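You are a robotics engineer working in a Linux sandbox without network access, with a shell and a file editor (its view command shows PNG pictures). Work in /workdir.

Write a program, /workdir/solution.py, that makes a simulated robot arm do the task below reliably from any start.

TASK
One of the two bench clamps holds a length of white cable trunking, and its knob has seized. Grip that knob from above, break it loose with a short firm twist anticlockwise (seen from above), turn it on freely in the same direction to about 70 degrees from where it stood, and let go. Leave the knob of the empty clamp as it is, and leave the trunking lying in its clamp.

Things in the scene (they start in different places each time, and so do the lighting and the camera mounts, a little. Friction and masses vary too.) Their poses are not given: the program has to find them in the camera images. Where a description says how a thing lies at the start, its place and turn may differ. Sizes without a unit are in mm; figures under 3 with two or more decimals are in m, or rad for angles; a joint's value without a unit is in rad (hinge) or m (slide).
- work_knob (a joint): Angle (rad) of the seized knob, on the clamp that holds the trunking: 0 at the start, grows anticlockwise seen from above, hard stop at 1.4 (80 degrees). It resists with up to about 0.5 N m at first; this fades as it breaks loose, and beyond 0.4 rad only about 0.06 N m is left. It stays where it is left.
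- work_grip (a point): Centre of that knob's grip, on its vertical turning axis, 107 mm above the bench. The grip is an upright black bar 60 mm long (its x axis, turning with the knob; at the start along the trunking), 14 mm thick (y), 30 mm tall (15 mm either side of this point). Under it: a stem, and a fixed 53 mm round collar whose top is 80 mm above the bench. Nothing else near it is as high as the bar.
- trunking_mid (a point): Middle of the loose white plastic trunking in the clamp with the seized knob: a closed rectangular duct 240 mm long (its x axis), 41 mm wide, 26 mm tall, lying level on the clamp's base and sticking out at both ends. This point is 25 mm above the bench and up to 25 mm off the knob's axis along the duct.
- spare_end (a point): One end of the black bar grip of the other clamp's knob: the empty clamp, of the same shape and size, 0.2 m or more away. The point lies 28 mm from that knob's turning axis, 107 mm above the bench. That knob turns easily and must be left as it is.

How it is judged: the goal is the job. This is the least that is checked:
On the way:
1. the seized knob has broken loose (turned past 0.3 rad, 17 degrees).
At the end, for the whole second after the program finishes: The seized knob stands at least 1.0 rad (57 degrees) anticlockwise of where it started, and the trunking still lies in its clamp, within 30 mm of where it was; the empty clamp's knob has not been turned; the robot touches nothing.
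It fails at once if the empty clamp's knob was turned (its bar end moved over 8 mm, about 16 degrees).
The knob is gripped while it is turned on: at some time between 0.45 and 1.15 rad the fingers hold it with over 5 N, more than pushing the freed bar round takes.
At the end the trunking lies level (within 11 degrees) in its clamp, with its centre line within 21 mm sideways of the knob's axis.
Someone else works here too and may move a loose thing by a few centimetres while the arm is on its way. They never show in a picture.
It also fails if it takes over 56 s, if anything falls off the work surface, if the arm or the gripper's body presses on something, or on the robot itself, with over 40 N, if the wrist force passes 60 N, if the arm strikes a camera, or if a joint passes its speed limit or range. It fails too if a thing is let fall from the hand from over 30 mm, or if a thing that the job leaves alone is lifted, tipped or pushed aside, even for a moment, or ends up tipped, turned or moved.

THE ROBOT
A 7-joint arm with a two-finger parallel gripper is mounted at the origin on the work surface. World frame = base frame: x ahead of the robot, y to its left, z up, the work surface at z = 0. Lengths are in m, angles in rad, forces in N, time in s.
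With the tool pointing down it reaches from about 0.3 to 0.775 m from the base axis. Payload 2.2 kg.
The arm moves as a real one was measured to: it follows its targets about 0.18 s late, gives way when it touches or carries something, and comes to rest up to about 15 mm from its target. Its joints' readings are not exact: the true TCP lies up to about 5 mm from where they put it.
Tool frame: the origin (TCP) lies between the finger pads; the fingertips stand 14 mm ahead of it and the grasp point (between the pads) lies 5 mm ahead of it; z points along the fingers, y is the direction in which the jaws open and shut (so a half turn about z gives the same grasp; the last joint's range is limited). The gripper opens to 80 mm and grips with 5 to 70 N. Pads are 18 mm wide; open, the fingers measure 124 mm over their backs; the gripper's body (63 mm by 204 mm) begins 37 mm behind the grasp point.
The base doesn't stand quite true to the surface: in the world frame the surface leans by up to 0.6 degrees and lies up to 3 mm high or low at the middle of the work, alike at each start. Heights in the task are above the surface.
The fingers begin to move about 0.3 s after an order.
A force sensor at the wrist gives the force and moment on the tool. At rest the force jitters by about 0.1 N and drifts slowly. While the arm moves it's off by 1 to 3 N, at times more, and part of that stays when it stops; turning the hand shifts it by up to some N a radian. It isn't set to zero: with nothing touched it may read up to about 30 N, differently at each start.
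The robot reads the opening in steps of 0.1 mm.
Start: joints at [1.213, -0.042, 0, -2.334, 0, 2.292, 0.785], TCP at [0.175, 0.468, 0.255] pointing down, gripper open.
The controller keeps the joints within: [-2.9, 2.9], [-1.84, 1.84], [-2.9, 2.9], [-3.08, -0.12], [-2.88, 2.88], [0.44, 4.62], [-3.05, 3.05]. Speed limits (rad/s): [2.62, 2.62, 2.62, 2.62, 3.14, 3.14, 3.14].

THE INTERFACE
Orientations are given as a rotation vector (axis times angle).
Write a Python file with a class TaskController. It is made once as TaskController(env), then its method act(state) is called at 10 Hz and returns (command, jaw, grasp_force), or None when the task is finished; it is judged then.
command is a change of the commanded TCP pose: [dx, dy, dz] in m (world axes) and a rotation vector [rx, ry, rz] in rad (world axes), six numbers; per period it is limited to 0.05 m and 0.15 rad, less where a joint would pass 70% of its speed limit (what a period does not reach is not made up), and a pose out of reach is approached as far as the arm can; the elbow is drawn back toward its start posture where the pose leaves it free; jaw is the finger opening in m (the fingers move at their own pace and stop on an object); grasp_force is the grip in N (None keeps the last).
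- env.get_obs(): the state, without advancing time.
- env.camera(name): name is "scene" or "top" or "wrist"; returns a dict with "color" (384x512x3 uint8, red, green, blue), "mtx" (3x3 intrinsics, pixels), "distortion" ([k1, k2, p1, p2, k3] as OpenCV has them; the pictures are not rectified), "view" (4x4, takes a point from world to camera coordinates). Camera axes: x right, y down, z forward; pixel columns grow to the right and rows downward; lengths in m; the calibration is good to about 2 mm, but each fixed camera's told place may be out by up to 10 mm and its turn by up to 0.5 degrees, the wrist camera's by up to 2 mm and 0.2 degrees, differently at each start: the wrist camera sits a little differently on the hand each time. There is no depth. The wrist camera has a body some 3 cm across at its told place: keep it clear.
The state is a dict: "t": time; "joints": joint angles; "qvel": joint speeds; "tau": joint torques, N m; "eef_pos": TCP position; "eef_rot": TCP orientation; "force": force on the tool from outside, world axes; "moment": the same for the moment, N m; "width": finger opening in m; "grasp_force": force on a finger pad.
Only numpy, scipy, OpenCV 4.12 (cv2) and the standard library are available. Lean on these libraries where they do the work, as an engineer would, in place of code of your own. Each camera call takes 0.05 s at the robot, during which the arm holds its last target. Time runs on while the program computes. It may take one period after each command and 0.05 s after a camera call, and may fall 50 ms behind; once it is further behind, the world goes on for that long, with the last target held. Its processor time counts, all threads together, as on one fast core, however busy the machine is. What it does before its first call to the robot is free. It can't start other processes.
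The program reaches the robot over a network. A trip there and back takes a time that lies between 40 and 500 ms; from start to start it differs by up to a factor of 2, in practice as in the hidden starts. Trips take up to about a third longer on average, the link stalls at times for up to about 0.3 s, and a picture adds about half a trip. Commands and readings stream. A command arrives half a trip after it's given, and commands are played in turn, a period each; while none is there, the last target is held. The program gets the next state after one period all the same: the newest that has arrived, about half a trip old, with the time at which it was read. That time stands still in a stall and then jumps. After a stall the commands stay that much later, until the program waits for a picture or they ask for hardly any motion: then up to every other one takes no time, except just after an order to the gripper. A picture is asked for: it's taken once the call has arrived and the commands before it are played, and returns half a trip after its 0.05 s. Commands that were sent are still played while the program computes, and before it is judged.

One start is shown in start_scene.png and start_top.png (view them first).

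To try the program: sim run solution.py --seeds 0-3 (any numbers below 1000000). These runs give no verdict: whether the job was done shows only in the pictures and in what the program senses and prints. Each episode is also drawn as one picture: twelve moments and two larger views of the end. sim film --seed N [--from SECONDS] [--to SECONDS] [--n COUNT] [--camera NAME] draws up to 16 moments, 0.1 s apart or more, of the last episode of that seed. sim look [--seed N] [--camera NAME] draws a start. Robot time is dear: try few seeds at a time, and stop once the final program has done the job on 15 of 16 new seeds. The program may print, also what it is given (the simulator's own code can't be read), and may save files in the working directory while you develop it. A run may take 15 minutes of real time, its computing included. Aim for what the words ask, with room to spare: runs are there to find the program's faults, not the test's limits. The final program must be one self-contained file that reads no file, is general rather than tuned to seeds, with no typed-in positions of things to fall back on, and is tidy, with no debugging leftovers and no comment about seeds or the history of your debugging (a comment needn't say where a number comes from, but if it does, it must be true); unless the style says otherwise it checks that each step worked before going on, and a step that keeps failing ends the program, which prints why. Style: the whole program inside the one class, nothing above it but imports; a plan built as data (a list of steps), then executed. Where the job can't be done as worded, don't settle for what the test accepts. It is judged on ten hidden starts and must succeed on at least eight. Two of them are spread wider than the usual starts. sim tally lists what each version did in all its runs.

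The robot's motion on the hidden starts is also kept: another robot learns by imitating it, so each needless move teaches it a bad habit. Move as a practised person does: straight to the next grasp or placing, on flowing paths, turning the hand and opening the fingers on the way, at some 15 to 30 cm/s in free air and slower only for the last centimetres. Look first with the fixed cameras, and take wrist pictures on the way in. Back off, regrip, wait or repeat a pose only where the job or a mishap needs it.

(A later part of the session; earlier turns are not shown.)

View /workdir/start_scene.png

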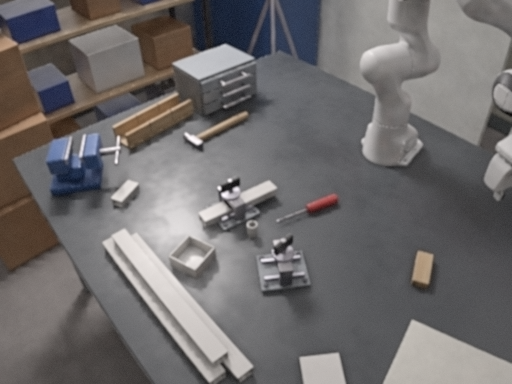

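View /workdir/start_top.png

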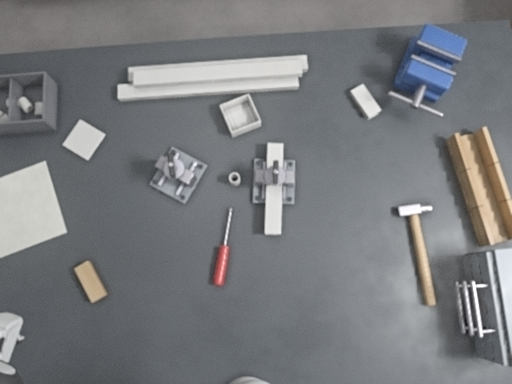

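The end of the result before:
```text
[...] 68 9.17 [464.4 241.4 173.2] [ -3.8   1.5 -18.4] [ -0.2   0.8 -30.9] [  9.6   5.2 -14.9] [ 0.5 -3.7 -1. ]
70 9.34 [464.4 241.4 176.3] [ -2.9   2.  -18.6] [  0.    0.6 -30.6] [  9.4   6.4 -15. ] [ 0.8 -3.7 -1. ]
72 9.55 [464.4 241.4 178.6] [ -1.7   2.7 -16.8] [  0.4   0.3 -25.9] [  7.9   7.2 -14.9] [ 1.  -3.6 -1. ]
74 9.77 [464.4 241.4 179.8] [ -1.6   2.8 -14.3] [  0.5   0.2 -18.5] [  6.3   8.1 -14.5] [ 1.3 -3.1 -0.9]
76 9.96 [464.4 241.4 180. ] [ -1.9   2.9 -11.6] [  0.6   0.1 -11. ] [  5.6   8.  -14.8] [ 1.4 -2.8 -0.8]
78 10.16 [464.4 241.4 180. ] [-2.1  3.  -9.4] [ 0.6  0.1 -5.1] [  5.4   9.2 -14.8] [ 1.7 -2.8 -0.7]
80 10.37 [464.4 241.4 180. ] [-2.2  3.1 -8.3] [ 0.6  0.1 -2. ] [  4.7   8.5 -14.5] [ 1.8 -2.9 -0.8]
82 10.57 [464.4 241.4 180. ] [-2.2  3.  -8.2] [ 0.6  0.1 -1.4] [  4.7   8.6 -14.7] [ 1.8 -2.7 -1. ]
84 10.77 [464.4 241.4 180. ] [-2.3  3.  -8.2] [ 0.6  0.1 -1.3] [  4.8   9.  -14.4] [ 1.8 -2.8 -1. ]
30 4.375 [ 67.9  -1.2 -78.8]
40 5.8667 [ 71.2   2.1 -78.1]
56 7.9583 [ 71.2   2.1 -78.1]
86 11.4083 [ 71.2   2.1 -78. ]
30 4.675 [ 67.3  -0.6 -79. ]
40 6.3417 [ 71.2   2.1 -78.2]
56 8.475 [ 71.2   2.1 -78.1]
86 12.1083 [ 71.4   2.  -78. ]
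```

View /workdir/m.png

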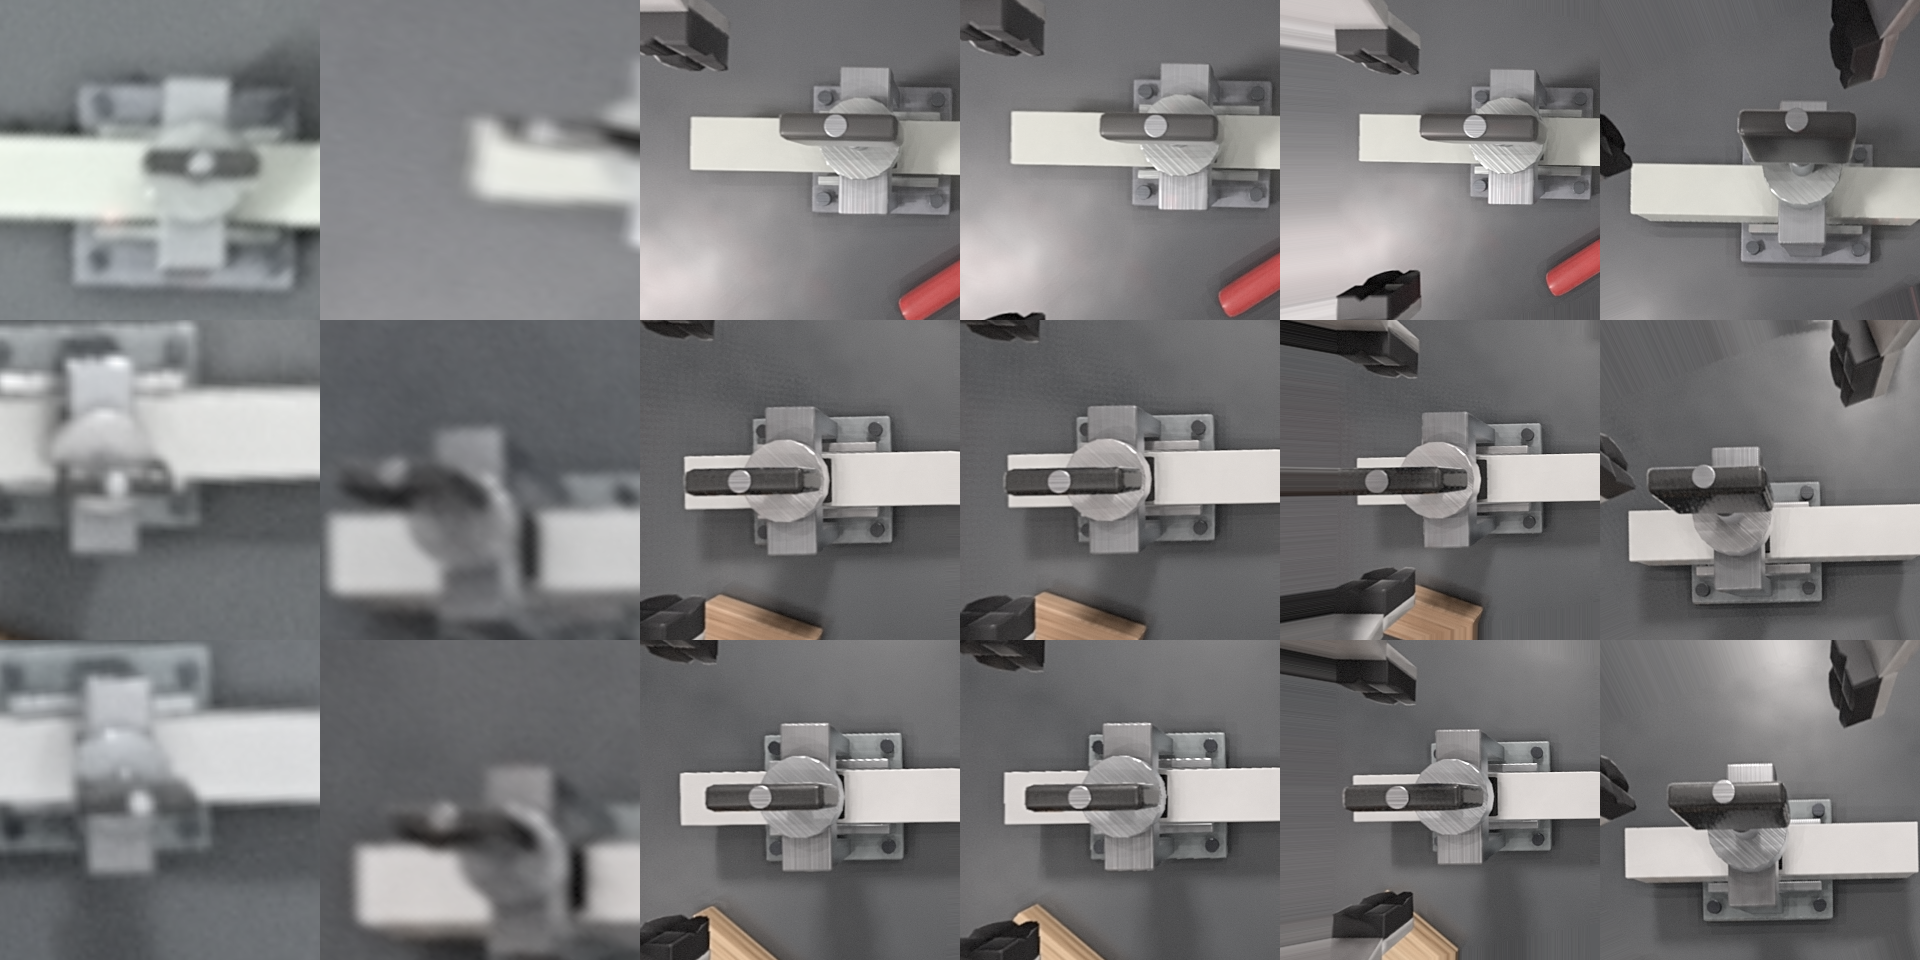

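```bash
cd /workdir; cat > solution.py <<'E'
import cv2
import numpy as np
from scipy.ndimage import map_coordinates
from scipy.spatial.transform import Rotation


class TaskController:
    """Frees the seized knob of the clamp that holds the trunking and turns it to 70 degrees.

    The plan is a list of steps. Each step's action is a generator that yields one pose change
    per period and returns None if it worked, or else the reason why it did not.
    The hand points down throughout, so a pose is (x, y, z, yaw).
    """

    PERIOD = 0.1
    MAX_FAILURES = 3            # of any one step
    TIME_LIMIT = 48.0           # no new attempt is begun after this

    # The work (m)
    TRUNKING_TOP = 0.038
    BAR_TOP = 0.122
    BAR_THICKNESS = 0.014
    CAP_RADIUS = 0.0055         # the bright cap on top of the bar, on the knob's axis

    # The hand (m, N)
    GRIP_HEIGHT = 0.112         # TCP height that puts the grasp point at the middle of the bar
    CLEAR_HEIGHT = 0.19
    VIEW_HEIGHT = 0.20
    VIEW_SETBACK = 0.025        # the wrist camera sits ahead of the TCP
    JAW_OPEN = 0.056
    GRIP_FORCE = 60.0
    MAX_LOAD = 30.0

    # The knob's angle (rad)
    TWIST_ANGLE = 0.5
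    LOOSE_ANGLE = 0.33
    GOAL_ANGLE = np.radians(70)
    GOAL_TOLERANCE = np.radians(6)

    def __init__(self, env):
        self.env = env
        self.state = None
        self.target = None          # the commanded pose
        self.jaw = self.JAW_OPEN
        self.knob = None            # xy of the knob's axis
        self.bar_yaw = None         # the bar's direction as last seen
        self.start_yaw = None       # the bar's direction before it was touched
        self.free_force = None      # the wrist sensor's reading with nothing touched
        self.plan = [
            {"name": "survey", "action": self._survey, "retry_from": "survey"},
            {"name": "approach", "action": self._approach, "retry_from": "approach"},
            {"name": "sight", "action": self._sight, "retry_from": "approach"},
            {"name": "descend", "action": self._descend, "retry_from": "sight"},
            {"name": "grip", "action": self._grip, "retry_from": "sight"},
            {"name": "break loose", "action": self._break_loose, "retry_from": "sight"},
            {"name": "turn on", "action": self._turn_on, "retry_from": "sight"},
            {"name": "let go", "action": self._let_go, "retry_from": "let go"},
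            {"name": "withdraw", "action": self._withdraw, "retry_from": "withdraw"},
            {"name": "inspect", "action": self._inspect, "retry_from": "sight"},
        ]
        self.commands = self._execute()

    def act(self, state):
        self.state = state
        if self.target is None:
            self.target = self._pose()
        change = next(self.commands, None)
        if change is None:
            return None
        return np.r_[change[:3], 0.0, 0.0, change[3]], self.jaw, self.GRIP_FORCE

    def _execute(self):
        """Runs the plan; after a failure it gets clear of the knob and resumes where the step says."""
        names = [step["name"] for step in self.plan]
        failures = dict.fromkeys(names, 0)
        index = 0
        while index < len(self.plan):
            step = self.plan[index]
            problem = yield from step["action"](failures[step["name"]])
            if problem is None:
                index += 1
                continue
            print(f"{step['name']} failed: {problem}")
            failures[step["name"]] += 1
            if self.target[2] < self.CLEAR_HEIGHT and (yield from self._let_go()) is None:
                yield from self._withdraw()
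            if failures[step["name"]] >= self.MAX_FAILURES or self.state["t"] > self.TIME_LIMIT:
                print(f"Giving up at step '{step['name']}': {problem}")
                return
            index = names.index(step["retry_from"])
E
cat > vis.py <<'E'
import cv2, numpy as np
from scipy.ndimage import map_coordinates
class V:
    TRUNKING_TOP = 0.038
    BAR_TOP = 0.122
    BAR_THICKNESS = 0.014
    CAP_RADIUS = 0.0055
    @staticmethod
    def _brightness(picture):
        """Log of the weakest colour channel: differences are contrasts, whatever the lighting."""
        return np.log(picture["color"].min(axis=2).astype(np.float32) + 10.0)

    @staticmethod
    def _plan_view(picture, image, centre, yaw, height, half_size, step):
        """Resamples the image on a level square grid about centre, with columns running along yaw.

        Returns the view and the 2x3 matrix that takes (column, row, 1) to world xy.
        """
        half = round(half_size / step)
        axes = step * np.array([[np.cos(yaw), -np.sin(yaw)], [np.sin(yaw), np.cos(yaw)]])
        to_world = np.column_stack([axes, centre - axes @ [half, half]])
        to_camera = picture["view"][:3] @ np.vstack([to_world, [0, 0, height], [0, 0, 1]])
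        maps = cv2.initUndistortRectifyMap(
            picture["mtx"], np.asarray(picture["distortion"], float), np.linalg.inv(to_camera),
            np.eye(3), (2 * half + 1, 2 * half + 1), cv2.CV_32FC1)
        return cv2.remap(image, *maps, cv2.INTER_LINEAR, borderMode=cv2.BORDER_REPLICATE), to_world

    @staticmethod
    def _patch(view, step, x, y, length, width):
        """For every cell of a plan view, the mean of a rectangle centred (x, y) away from it."""
        mean = cv2.blur(view, (round(length / step) | 1, round(width / step) | 1))
        return np.roll(mean, (-round(y / step), -round(x / step)), axis=(0, 1))

    def _find_trunking(self, picture):
        """Best match (contrast, xy, yaw) to a white 240 x 41 mm duct whose middle is covered."""
        image, step = self._brightness(picture), 0.004
        best = (-np.inf, None, None)
        for yaw in np.radians(np.arange(-90, 90, 4)):
            view, to_world = self._plan_view(
                picture, image, self.WORK_CENTRE, yaw, self.TRUNKING_TOP, 0.56, step)
            contrasts = []
            for end in (-1, 1):
                duct = self._patch(view, step, end * 0.092, 0, 0.044, 0.028)
                contrasts += [duct - self._patch(view, step, end * 0.096, 0.032, 0.036, 0.012),
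                              duct - self._patch(view, step, end * 0.096, -0.032, 0.036, 0.012),
                              duct - self._patch(view, step, end * 0.132, 0, 0.012, 0.028)]
            score = 0.8 * np.min(contrasts, axis=0) + 0.2 * np.mean(contrasts, axis=0)
            self.dbg.append((score,to_world))
            _, peak, _, cell = cv2.minMaxLoc(score)
            if peak > best[0]:
                best = (peak, to_world @ [*cell, 1], yaw)
        return best
    WORK_CENTRE=np.array([0.5,0.0])

    def _find_bar_from_afar(self, picture, middle, yaw):
        """Best match (contrast, xy) to a dark bar with a bright cap, along and over the trunking."""
        step = 0.001
        view, to_world = self._plan_view(
            picture, self._brightness(picture), middle, yaw, self.BAR_TOP, 0.08, step)
        arms = np.maximum(*(self._patch(view, step, x, 0, 0.018, 0.008) for x in (-0.018, 0.018)))
        flanks = np.mean([self._patch(view, step, 0, y, 0.05, 0.004) for y in (-0.013, 0.013)], axis=0)
        score = (self._patch(view, step, 0, 0, 0.007, 0.007) + flanks) / 2 - arms
        offset = np.abs(np.arange(len(view)) - len(view) // 2) * step
        over_duct = (offset[:, None] < 0.012) & (offset < 0.04)
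        _, peak, _, cell = cv2.minMaxLoc(score, over_duct.astype(np.uint8))
        return peak, to_world @ [*cell, 1]

    def _find_bar(self, picture, near):
        """Finds the cap and the bar under it in a wrist picture: (cap contrast, bar contrast, xy, yaw)."""
        step = 0.0005
        view, to_world = self._plan_view(
            picture, self._brightness(picture), near, 0.0, self.BAR_TOP, 0.11, step)
        view = cv2.GaussianBlur(view, (0, 0), 0.8)

        def shifted(radius, angle):
            return np.roll(view, (-round(radius * np.sin(angle) / step),
                                  -round(radius * np.cos(angle) / step)), axis=(0, 1))

        rim = np.mean([np.minimum(shifted(self.CAP_RADIUS - 0.0012, a) - shifted(self.CAP_RADIUS + 0.0012, a), 0.4)
                       for a in np.arange(24) * np.pi / 12], axis=0)
        margin = round(0.035 / step)
        rim = cv2.GaussianBlur(rim, (0, 0), 1.5)[margin:-margin, margin:-margin]
        _, cap_contrast, _, cell = cv2.minMaxLoc(rim)
        r2=rim.copy(); cv2.circle(r2,cell,16,-1,-1); self.second=r2.max()
        cell = np.add(cell, margin)

        yaws = np.radians(np.arange(0, 180, 0.5))[:, None]
        along = np.linspace(-0.026, 0.026, 53)

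        def line(side):
            columns = cell[0] + (along * np.cos(yaws) - side * np.sin(yaws)) / step
            rows = cell[1] + (along * np.sin(yaws) + side * np.cos(yaws)) / step
            return map_coordinates(view, [rows, columns], order=1)

        half = self.BAR_THICKNESS / 2
        edges = np.mean([np.clip(line(s * (half + 0.0012)) - line(s * (half - 0.0012)), -0.2, 0.6)
                         for s in (-1, 1)], axis=(0, 2))
        edges = gaussian_filter1d(edges, 2, mode="wrap")
        self.edges=edges
        return cap_contrast, edges.max(), to_world @ [*cell, 1], yaws[edges.argmax(), 0]
from scipy.ndimage import gaussian_filter1d
E
cat > tv.py <<'E'
import pickle,glob,time,numpy as np,cv2
from vis import V
np.set_printoptions(precision=1,suppress=True,linewidth=200)
v=V()
for f in sorted(glob.glob('data/hov*')):
    d=pickle.load(open(f,'rb')); rays=[]
    for n,c,o,k in d['pics']:
        t=time.process_time()
        if n!='wrist':
            v.dbg=[]; s,xy,yaw=v._find_trunking(c); s2,kn=v._find_bar_from_afar(c,xy,yaw)
            print(n,'%.2f %.2f'%(s,s2),xy*1e3,kn*1e3,np.degrees(yaw),time.process_time()-t)
            if n=='top': near=kn
        else:
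            a,b,xy,yaw=v._find_bar(c,near); print(n,'%.2f (%.2f) %.2f'%(a,v.second,b),xy*1e3,np.degrees(yaw),time.process_time()-t)
            C=np.linalg.inv(c['view'])[:3,3]; u=np.r_[xy,.122]-C; rays.append((C,u/np.linalg.norm(u)))
    A=sum(np.eye(3)-np.outer(u,u) for C,u in rays); B=sum((np.eye(3)-np.outer(u,u))@C for C,u in rays); print('tri',np.linalg.solve(A,B)*1e3)
E
python3 tv.py
mkdir -p looks; for s in $(seq 10 39); do p=$(sim look --seed $s --camera top | awk '{print $2}'); cp $p looks/top_$s.png; done; ls looks | wc -l
```

```text
top 0.67 0.57 [ 391.8 -115. ] [ 407.2 -100.5] 38.0 0.16713993300000007
scene 0.46 0.22 [ 408.7 -117. ] [ 403.9 -127.1] 38.0 0.158584402
wrist 0.32 (0.18) 0.43 [ 416.2 -117.5] 39.0 0.037931852999999904
wrist 0.33 (0.18) 0.43 [ 416.2 -117.5] 39.5 0.02537685199999995
wrist 0.35 (0.19) 0.45 [ 415.7 -117.5] 39.0 0.0297101190000002
wrist 0.27 (0.20) 0.13 [ 418.2 -119. ] 46.5 0.028520700000000065
tri [ 416.8 -116.1  125.9]
top 0.68 0.49 [464.4 241.4] [442.5 245.2] -2.0 0.160084793
scene 0.63 0.40 [444.7 239.1] [469.8 238.5] -6.000000000000001 0.15493097599999994
wrist 0.31 (0.20) 0.59 [434.5 243.2] 177.0 0.02947808399999996
wrist 0.31 (0.22) 0.58 [434.  243.2] 177.0 0.029499947000000137
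wrist 0.28 (0.21) 0.50 [433.  243.2] 176.5 0.029431293000000025
wrist 0.33 (0.26) 0.11 [436.5 240.7] 5.0 0.02970024800000015
tri [438.1 243.  127.3]
top 0.68 0.54 [502.6 268.3] [497.5 271.1] 2.0 0.15879187400000006
scene 0.74 0.49 [498.2 280.1] [487.2 281.7] 2.0 0.1679764669999999
wrist 0.31 (0.19) 0.52 [487.  266.1] 1.5000000000000002 0.02708070199999968
wrist 0.31 (0.20) 0.53 [486.5 266.1] 1.5000000000000002 0.022005248000000144
wrist 0.30 (0.20) 0.56 [485.5 266.6] 1.5000000000000002 0.02237480600000019
wrist 0.32 (0.24) 0.05 [488.5 263.6] 12.000000000000002 0.022272716999999886
tri [490.  266.4 127.3]
30
```

```bash
cd /workdir; python3 - <<'E'
s=open('vis.py').read()
i=s.index('    def _find_bar(self')
s=s[:i]+'''    def _find_cap(self, picture, near):
        """Best match (contrast, xy) to the knob's cap: a disc brighter than its rim on every side."""
        step = 0.0005
        view, to_world = self._plan_view(
            picture, self._brightness(picture), near, 0.0, self.CAP_TOP, 0.08, step)
        view = cv2.GaussianBlur(view, (0, 0), 0.8)

        def ring(radius):
            angles = np.arange(24) * np.pi / 12
            shifts = np.rint(radius / step * np.column_stack([np.sin(angles), np.cos(angles)]))
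            return np.array([np.roll(view, shift, axis=(0, 1)) for shift in shifts.astype(int)])

        rim = np.minimum(ring(self.CAP_RADIUS - 0.0012) - ring(self.CAP_RADIUS + 0.0012), 0.6)
        score = cv2.GaussianBlur(np.minimum(rim[:12], rim[12:]).mean(axis=0), (0, 0), 1.0)
        _, peak, _, cell = cv2.minMaxLoc(score)
        r2=score.copy(); cv2.circle(r2,cell,16,-1,-1); self.second=r2.max()
        return peak, to_world @ [*cell, 1]

    def _find_bar_yaw(self, picture, axis):
        """Best match (contrast, yaw) to the two long edges of the dark bar's outline about its axis."""
        step = 0.0005
        view, _ = self._plan_view(
            picture, self._brightness(picture), axis, 0.0, self.BAR_TOP, 0.06, step)
        view = cv2.GaussianBlur(view, (0, 0), 0.8)
        yaws = np.radians(np.arange(0, 180, 0.5))
        along = np.array([np.cos(yaws), np.sin(yaws)])[..., None]
        across = np.array([-np.sin(yaws), np.cos(yaws)])[..., None]

        # Seen from one side, the outline there is the bar's lower edge, displaced toward the camera.
        eye = np.linalg.inv(picture["view"])[:3, 3]
        parallax = self.BAR_HEIGHT / (eye[2] - self.BAR_TOP + self.BAR_HEIGHT)
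        displacement = np.tensordot((eye[:2] - axis) * parallax, across, 1)
        half = self.BAR_THICKNESS / 2

        def line(offset):
            columns, rows = (along * np.linspace(-0.026, 0.026, 53) + across * offset) / step + len(view) // 2
            return map_coordinates(view, [rows, columns], order=1)

        score = np.zeros(len(yaws))
        for side in (-1, 1):
            edge = np.maximum(half, half * (1 - parallax) + side * displacement)
            contrast = line(side * (edge + 0.0015)) - line(side * (edge - 0.0015))
            score += np.clip(contrast, -0.2, 0.6).mean(axis=1) / 2
        score = gaussian_filter1d(score, 3, mode="wrap")
        self.edges=score
        return score.max(), yaws[score.argmax()]
    CAP_TOP=0.125; BAR_HEIGHT=0.03
from scipy.ndimage import gaussian_filter1d
'''
open('vis.py','w').write(s)
s=open('tv.py').read().replace("a,b,xy,yaw=v._find_bar(c,near);","a,xy=v._find_cap(c,near); b,yaw=v._find_bar_yaw(c,xy);").replace('xy,.122','xy,.125')
open('tv.py','w').write(s)
E
python3 tv.py
cat > tt.py <<'E'
import pickle,glob,numpy as np,cv2
from vis import V
v=V(); cam=dict(pickle.load(open(sorted(glob.glob('data/cap*'))[1],'rb'))['top']); tiles=[]
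for f in sorted(glob.glob('looks/top*')):
    cam['color']=cv2.imread(f)[...,::-1].copy(); v.dbg=[]
    s,xy,yaw=v._find_trunking(cam); s2,kn=v._find_bar_from_afar(cam,xy,yaw)
    sec=[]
    for sc,tw in v.dbg:
        c=np.linalg.solve(tw[:,:2],xy-tw[:,2]); sc=sc.copy(); cv2.circle(sc,(int(c[0]),int(c[1])),20,-9,-1); _,m,_,l=cv2.minMaxLoc(sc); sec.append((m,tuple((tw@[*l,1]).round(2))))
    print(f,'%.2f %.2f'%(s,s2),xy.round(3),round(np.degrees(yaw)),'second %.2f'%max(sec)[0],np.array(max(sec)[1]))
    t,_=v._plan_view(cam,cam['color'][...,::-1].copy(),kn,yaw,.122,.15,.001); cv2.drawMarker(t,(150,150),(0,0,255),markerSize=8); tiles.append(t[60:240])
cv2.imwrite('m.png',np.vstack([np.hstack(tiles[i:i+5]) for i in range(0,30,5)]))
E
python3 tt.py
```

View /workdir/m.png

```text
top 0.67 0.57 [ 391.8 -115. ] [ 407.2 -100.5] 38.0 0.277755662
scene 0.46 0.22 [ 408.7 -117. ] [ 403.9 -127.1] 38.0 0.215196701
wrist 0.39 (0.10) 0.21 [ 416.2 -116.5] 40.5 0.05862950099999997
wrist 0.41 (0.11) 0.23 [ 416.7 -116. ] 42.5 0.0436762289999999
wrist 0.45 (0.17) 0.30 [ 416.2 -116.5] 42.0 0.03578684800000009
wrist 0.27 (0.14) 0.26 [ 416.7 -117. ] 39.0 0.03764071499999999
tri [ 416.5 -116.1  125.8]
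top 0.68 0.49 [464.4 241.4] [442.5 245.2] -2.0 0.21446550500000017
scene 0.63 0.40 [444.7 239.1] [469.8 238.5] -6.000000000000001 0.21150064899999999
wrist 0.43 (0.14) 0.59 [436.  243.2] 177.0 0.03589991100000001
wrist 0.44 (0.15) 0.59 [436.  243.2] 177.0 0.03222570899999999
wrist 0.32 (0.22) 0.52 [435.5 243.2] 176.0 0.0313879749999999
wrist 0.40 (0.22) 0.25 [437.5 241.7] 3.0000000000000004 0.030800295000000144
tri [438.4 243.  128.1]
top 0.68 0.54 [502.6 268.3] [497.5 271.1] 2.0 0.1653208799999999
scene 0.74 0.49 [498.2 280.1] [487.2 281.7] 2.0 0.21175410999999977
wrist 0.39 (0.16) 0.50 [488.5 266.6] 0.5 0.0325561969999999
wrist 0.40 (0.23) 0.53 [488.5 266.6] 0.5 0.03747925799999985
wrist 0.37 (0.16) 0.58 [488.  266.6] 1.5000000000000002 0.03499576799999993
wrist 0.37 (0.17) 0.23 [489.5 265.1] 8.5 0.03522471500000002
tri [490.3 266.6 127.8]
looks/top_10.png 0.79 0.57 [0.208 0.571] -2 second 0.74 [0.65 0.06]
looks/top_11.png 0.79 0.13 [0.211 0.554] -2 second 0.67 [0.62 0.14]
looks/top_12.png 0.76 0.61 [ 0.582 -0.205] -10 second 0.43 [ 0.74 -0.29]
looks/top_13.png 0.69 0.61 [ 0.619 -0.065] 14 second 0.52 [ 0.55 -0.57]
looks/top_14.png 0.67 0.53 [ 0.604 -0.14 ] 46 second 0.49 [ 0.14 -0.63]
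looks/top_15.png 0.72 0.41 [0.586 0.285] -6 second 0.49 [ 0.45 -0.69]
looks/top_16.png 0.73 0.47 [ 0.48  -0.348] -2 second 0.48 [ 0.31 -0.68]
looks/top_17.png 0.62 0.10 [ 0.673 -0.497] 82 second 0.61 [0.58 0.15]
looks/top_18.png 0.72 0.45 [ 0.461 -0.307] -58 second 0.71 [0.22 0.54]
looks/top_19.png 0.69 0.54 [ 0.419 -0.276] -26 second 0.52 [ 0.44 -0.68]
looks/top_20.png 0.66 0.51 [ 0.639 -0.265] -2 second 0.51 [0.56 0.54]
looks/top_21.png 0.64 0.37 [0.466 0.249] -6 second 0.49 [ 0.59 -0.68]
looks/top_22.png 0.77 0.62 [ 0.509 -0.236] 6 second 0.52 [0.57 0.51]
looks/top_23.png 0.74 0.53 [0.542 0.097] -34 second 0.52 [0.21 0.55]
looks/top_24.png 0.72 0.55 [ 0.492 -0.245] -26 second 0.49 [0.53 0.5 ]
looks/top_25.png 0.67 0.38 [0.427 0.15 ] -18 second 0.41 [ 0.49 -0.68]
looks/top_26.png 0.76 0.57 [0.57  0.083] 14 second 0.69 [0.18 0.55]
looks/top_27.png 0.65 0.58 [ 0.52  -0.271] -42 second 0.55 [0.56 0.5 ]
looks/top_28.png 0.75 0.55 [0.218 0.573] -6 second 0.71 [0.49 0.24]
looks/top_29.png 0.71 0.52 [0.47  0.156] -30 second 0.41 [0.52 0.5 ]
looks/top_30.png 0.77 0.51 [0.445 0.287] 30 second 0.47 [ 0.49 -0.58]
looks/top_31.png 0.73 0.53 [ 0.608 -0.277] -6 second 0.48 [0.46 0.53]
looks/top_32.png 0.68 0.59 [ 0.673 -0.197] 10 second 0.57 [0.54 0.52]
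looks/top_33.png 0.76 0.30 [0.198 0.571] -6 second 0.57 [ 0.44 -0.32]
looks/top_34.png 0.70 0.38 [0.499 0.304] 10 second 0.59 [ 0.82 -0.61]
looks/top_35.png 0.62 0.39 [ 0.57  -0.312] 14 second 0.59 [ 0.69 -0.33]
looks/top_36.png 0.79 0.41 [0.424 0.231] -2 second 0.51 [0.45 0.54]
looks/top_37.png 0.79 0.60 [ 0.493 -0.156] 30 second 0.53 [ 0.68 -0.59]
looks/top_38.png 0.66 0.51 [0.472 0.043] -18 second 0.61 [0.21 0.55]
looks/top_39.png 0.73 0.65 [ 0.457 -0.06 ] 14 second 0.51 [ 0.79 -0.43]
```

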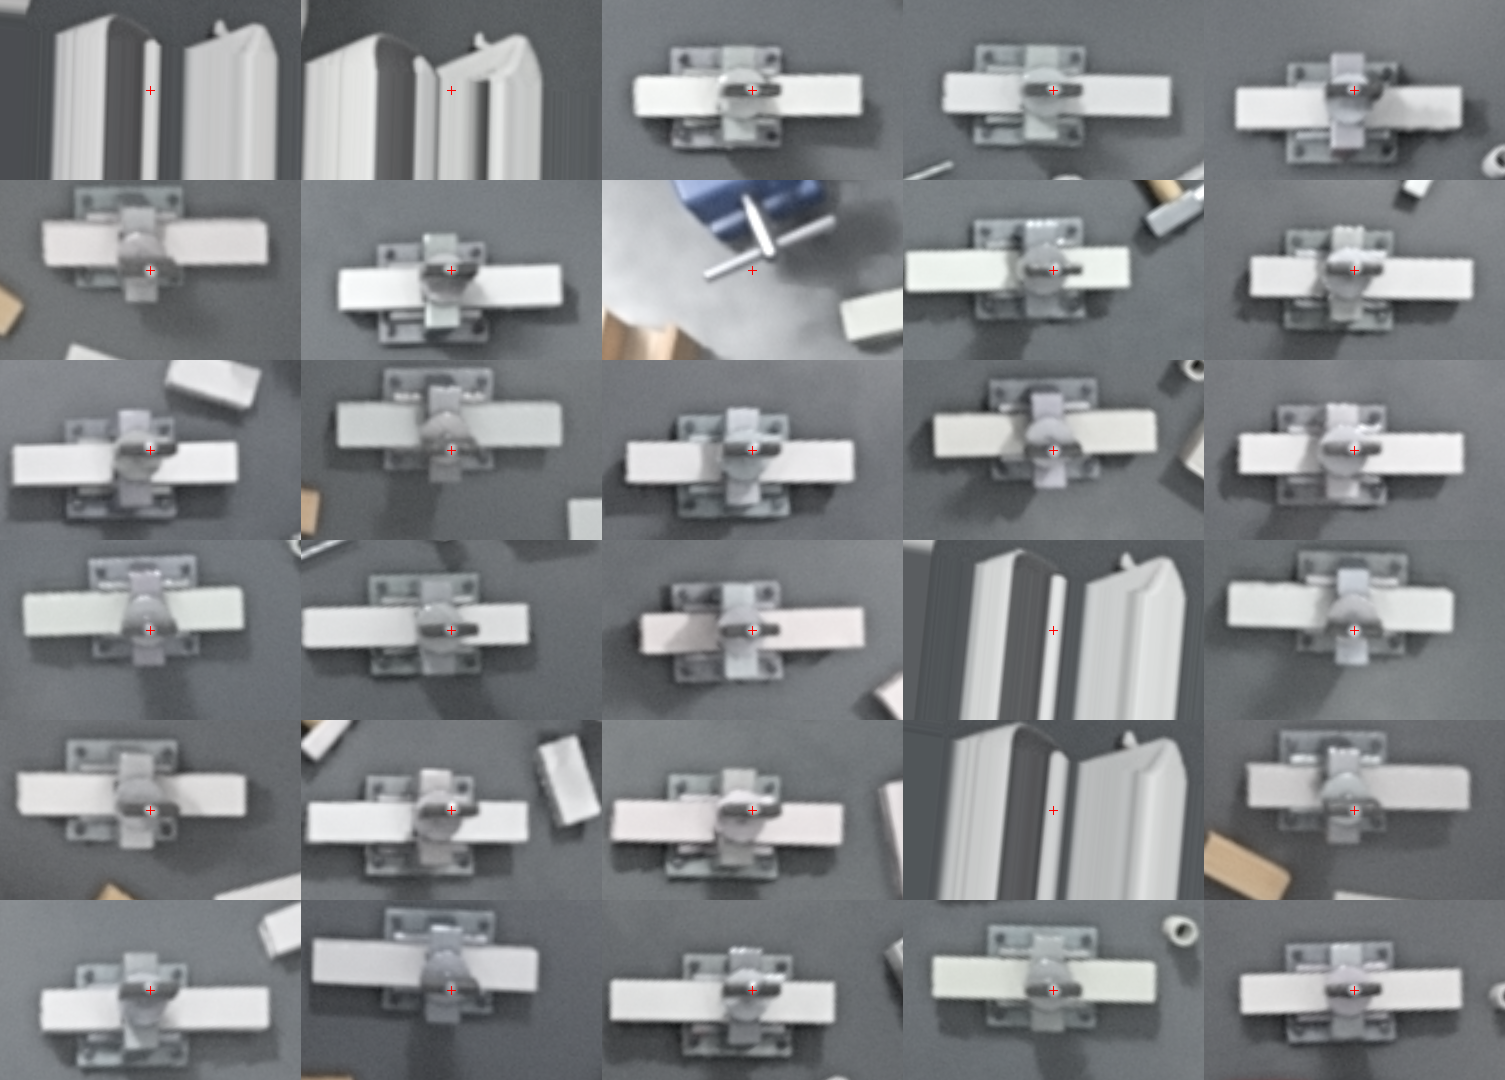

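```bash
cd /workdir; python3 - <<'E'
s=open('vis.py').read()
s=s.replace("return cv2.remap(image, *maps, cv2.INTER_LINEAR, borderMode=cv2.BORDER_REPLICATE), to_world","return cv2.remap(image, *maps, cv2.INTER_LINEAR, borderValue=float(image[::8, ::8].mean())), to_world")
i=s.index('    def _find_trunking'); j=s.index('    WORK_CENTRE=')
s=s[:i]+'''    def _find_trunking(self, picture):
        """The best few matches (contrast, xy, yaw) to a white 240 x 41 mm duct whose middle is covered."""
        image, step = self._brightness(picture), 0.004
        matches = []
        for yaw in np.radians(np.arange(-90, 90, 3)):
            view, to_world = self._plan_view(
                picture, image, self.WORK_CENTRE, yaw, self.TRUNKING_TOP, 0.6, step)
            strip = cv2.blur(view, (5, 1))
            inside = np.minimum(np.roll(strip, 3, axis=0), np.roll(strip, -3, axis=0))
            outside = np.maximum(np.roll(strip, 7, axis=0), np.roll(strip, -7, axis=0))
            band = np.minimum(inside, strip) - outside
            contrasts = []
            for end in (-1, 1):
                contrasts += [np.roll(band, -end * round(x / step), axis=1) for x in (0.084, 0.104)]
                contrasts.append(self._patch(view, step, end * 0.108, 0, 0.012, 0.028)
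                                 - self._patch(view, step, end * 0.132, 0, 0.012, 0.028))
            score = (np.min(contrasts, axis=0) + np.mean(np.minimum(contrasts, 0.6), axis=0)) / 2
            self.dbg.append((score,to_world))
            _, peak, _, cell = cv2.minMaxLoc(score)
            matches.append((peak, to_world @ [*cell, 1], yaw))
        return max(matches, key=lambda match: match[0])
'''+s[j:]
i=s.index('        # Seen from one side'); j=s.index('        score = gaussian_filter1d')
s=s[:i]+'''        offsets = np.arange(-30, 31) * step
        points = (along[..., None] * np.linspace(-0.026, 0.026, 27)
                  + across[..., None] * offsets[:, None]) / step + len(view) // 2
        strips = map_coordinates(view, points[::-1], order=1)
        rise = strips[:, 4:] - strips[:, :-4]
        score = np.zeros(len(yaws))
        for side in (-1, 1):
            near_edge = np.abs(side * offsets[2:-2] - 0.008) <= 0.003
            score += np.clip(side * rise[:, near_edge], -0.2, 0.6).mean(axis=2).max(axis=1) / 2
'''+s[j:]
open('vis.py','w').write(s)
E
python3 tv.py; python3 tt.py
```

View /workdir/m.png

```text
top 0.62 0.57 [ 391.4 -113.7] [ 407.7 -100.5] 39.0 0.45771031399999984
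scene 0.38 0.21 [ 402.  -120.5] [ 404.9 -127.2] 39.0 0.3729736429999999
wrist 0.39 (0.10) 0.43 [ 416.2 -116. ] 39.0 0.06290190299999998
wrist 0.41 (0.11) 0.43 [ 416.7 -116. ] 39.0 0.06283742799999992
wrist 0.45 (0.17) 0.43 [ 416.7 -116. ] 39.0 0.05203779099999983
wrist 0.27 (0.14) 0.27 [ 416.7 -117. ] 38.0 0.05219657499999997
tri [ 416.5 -116.   125.5]
top 0.63 0.48 [464.6 242.2] [442.8 246.3] -3.0000000000000004 0.28198173299999985
scene 0.59 0.37 [444.4 239.2] [469.5 238.9] -3.0000000000000004 0.26905699699999985
wrist 0.42 (0.13) 0.58 [436.3 243.3] 177.0 0.05553046799999972
wrist 0.42 (0.15) 0.58 [436.3 242.8] 177.0 0.05300176200000006
wrist 0.32 (0.17) 0.50 [435.8 242.8] 176.5 0.05139309499999989
wrist 0.40 (0.22) 0.27 [437.8 241.8] 175.0 0.05071243499999989
tri [438.4 242.9 127.7]
top 0.54 0.54 [509.9 268.9] [496.9 270.2] 3.0000000000000004 0.25443638600000007
scene 0.56 0.47 [504. 280.] [487. 282.] 0.0 0.25731448000000023
wrist 0.39 (0.12) 0.51 [488.4 266.2] 1.0 0.049071125999999854
wrist 0.40 (0.23) 0.53 [488.4 266.2] 1.0 0.047338163000000044
wrist 0.38 (0.16) 0.57 [487.9 266.7] 1.0 0.048425294999999924
wrist 0.37 (0.16) 0.16 [489.9 264.7] 177.0 0.05010930200000008
tri [490.6 266.5 128.4]
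looks/top_10.png 0.66 0.50 [0.647 0.062] -45 second 0.22 [ 0.53 -0.33]
looks/top_11.png 0.63 0.39 [0.621 0.14 ] -27 second 0.19 [0.79 0.16]
looks/top_12.png 0.66 0.60 [ 0.583 -0.206] -12 second 0.17 [0.75 0.45]
looks/top_13.png 0.61 0.61 [ 0.617 -0.064] 15 second 0.17 [ 0.63 -0.41]
looks/top_14.png 0.61 0.53 [ 0.602 -0.141] 45 second 0.21 [ 0.65 -0.07]
looks/top_15.png 0.64 0.41 [0.582 0.285] -6 second 0.16 [0.83 0.38]
looks/top_16.png 0.64 0.47 [ 0.478 -0.347] -3 second 0.20 [ 0.64 -0.38]
looks/top_17.png 0.59 0.48 [0.58  0.148] 0 second 0.25 [0.19 0.55]
looks/top_18.png 0.66 0.44 [ 0.461 -0.309] -60 second 0.20 [ 0.47 -0.57]
looks/top_19.png 0.64 0.53 [ 0.419 -0.279] -24 second 0.18 [ 0.48 -0.67]
looks/top_20.png 0.61 0.52 [ 0.634 -0.267] -3 second 0.23 [0.19 0.56]
looks/top_21.png 0.61 0.37 [0.466 0.249] -6 second 0.21 [ 0.58 -0.68]
looks/top_22.png 0.66 0.62 [ 0.509 -0.236] 6 second 0.18 [ 0.76 -0.67]
looks/top_23.png 0.66 0.52 [0.539 0.095] -36 second 0.25 [0.21 0.56]
looks/top_24.png 0.64 0.56 [ 0.491 -0.247] -27 second 0.21 [0.18 0.55]
looks/top_25.png 0.62 0.40 [0.424 0.149] -21 second 0.15 [0.35 0.59]
looks/top_26.png 0.67 0.59 [0.569 0.08 ] 12 second 0.25 [0.19 0.55]
looks/top_27.png 0.61 0.58 [ 0.523 -0.272] -45 second 0.27 [ 0.59 -0.31]
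looks/top_28.png 0.64 0.46 [0.492 0.237] -3 second 0.18 [ 0.71 -0.48]
looks/top_29.png 0.63 0.52 [0.467 0.156] -27 second 0.17 [0.17 0.54]
looks/top_30.png 0.68 0.51 [0.447 0.284] 30 second 0.21 [0.37 0.32]
looks/top_31.png 0.67 0.53 [ 0.604 -0.276] -6 second 0.19 [ 0.27 -0.66]
looks/top_32.png 0.61 0.59 [ 0.669 -0.197] 12 second 0.28 [0.18 0.56]
looks/top_33.png 0.54 0.62 [ 0.443 -0.32 ] -42 second 0.23 [0.21 0.57]
looks/top_34.png 0.64 0.37 [0.497 0.302] 12 second 0.18 [0.65 0.31]
looks/top_35.png 0.58 0.40 [ 0.57  -0.312] 12 second 0.46 [ 0.69 -0.33]
looks/top_36.png 0.70 0.42 [0.424 0.232] 0 second 0.18 [ 0.81 -0.36]
looks/top_37.png 0.68 0.60 [ 0.493 -0.156] 30 second 0.21 [ 0.66 -0.08]
looks/top_38.png 0.62 0.51 [0.472 0.043] -18 second 0.19 [0.64 0.02]
looks/top_39.png 0.66 0.67 [ 0.455 -0.059] 12 second 0.28 [ 0.61 -0.03]
```

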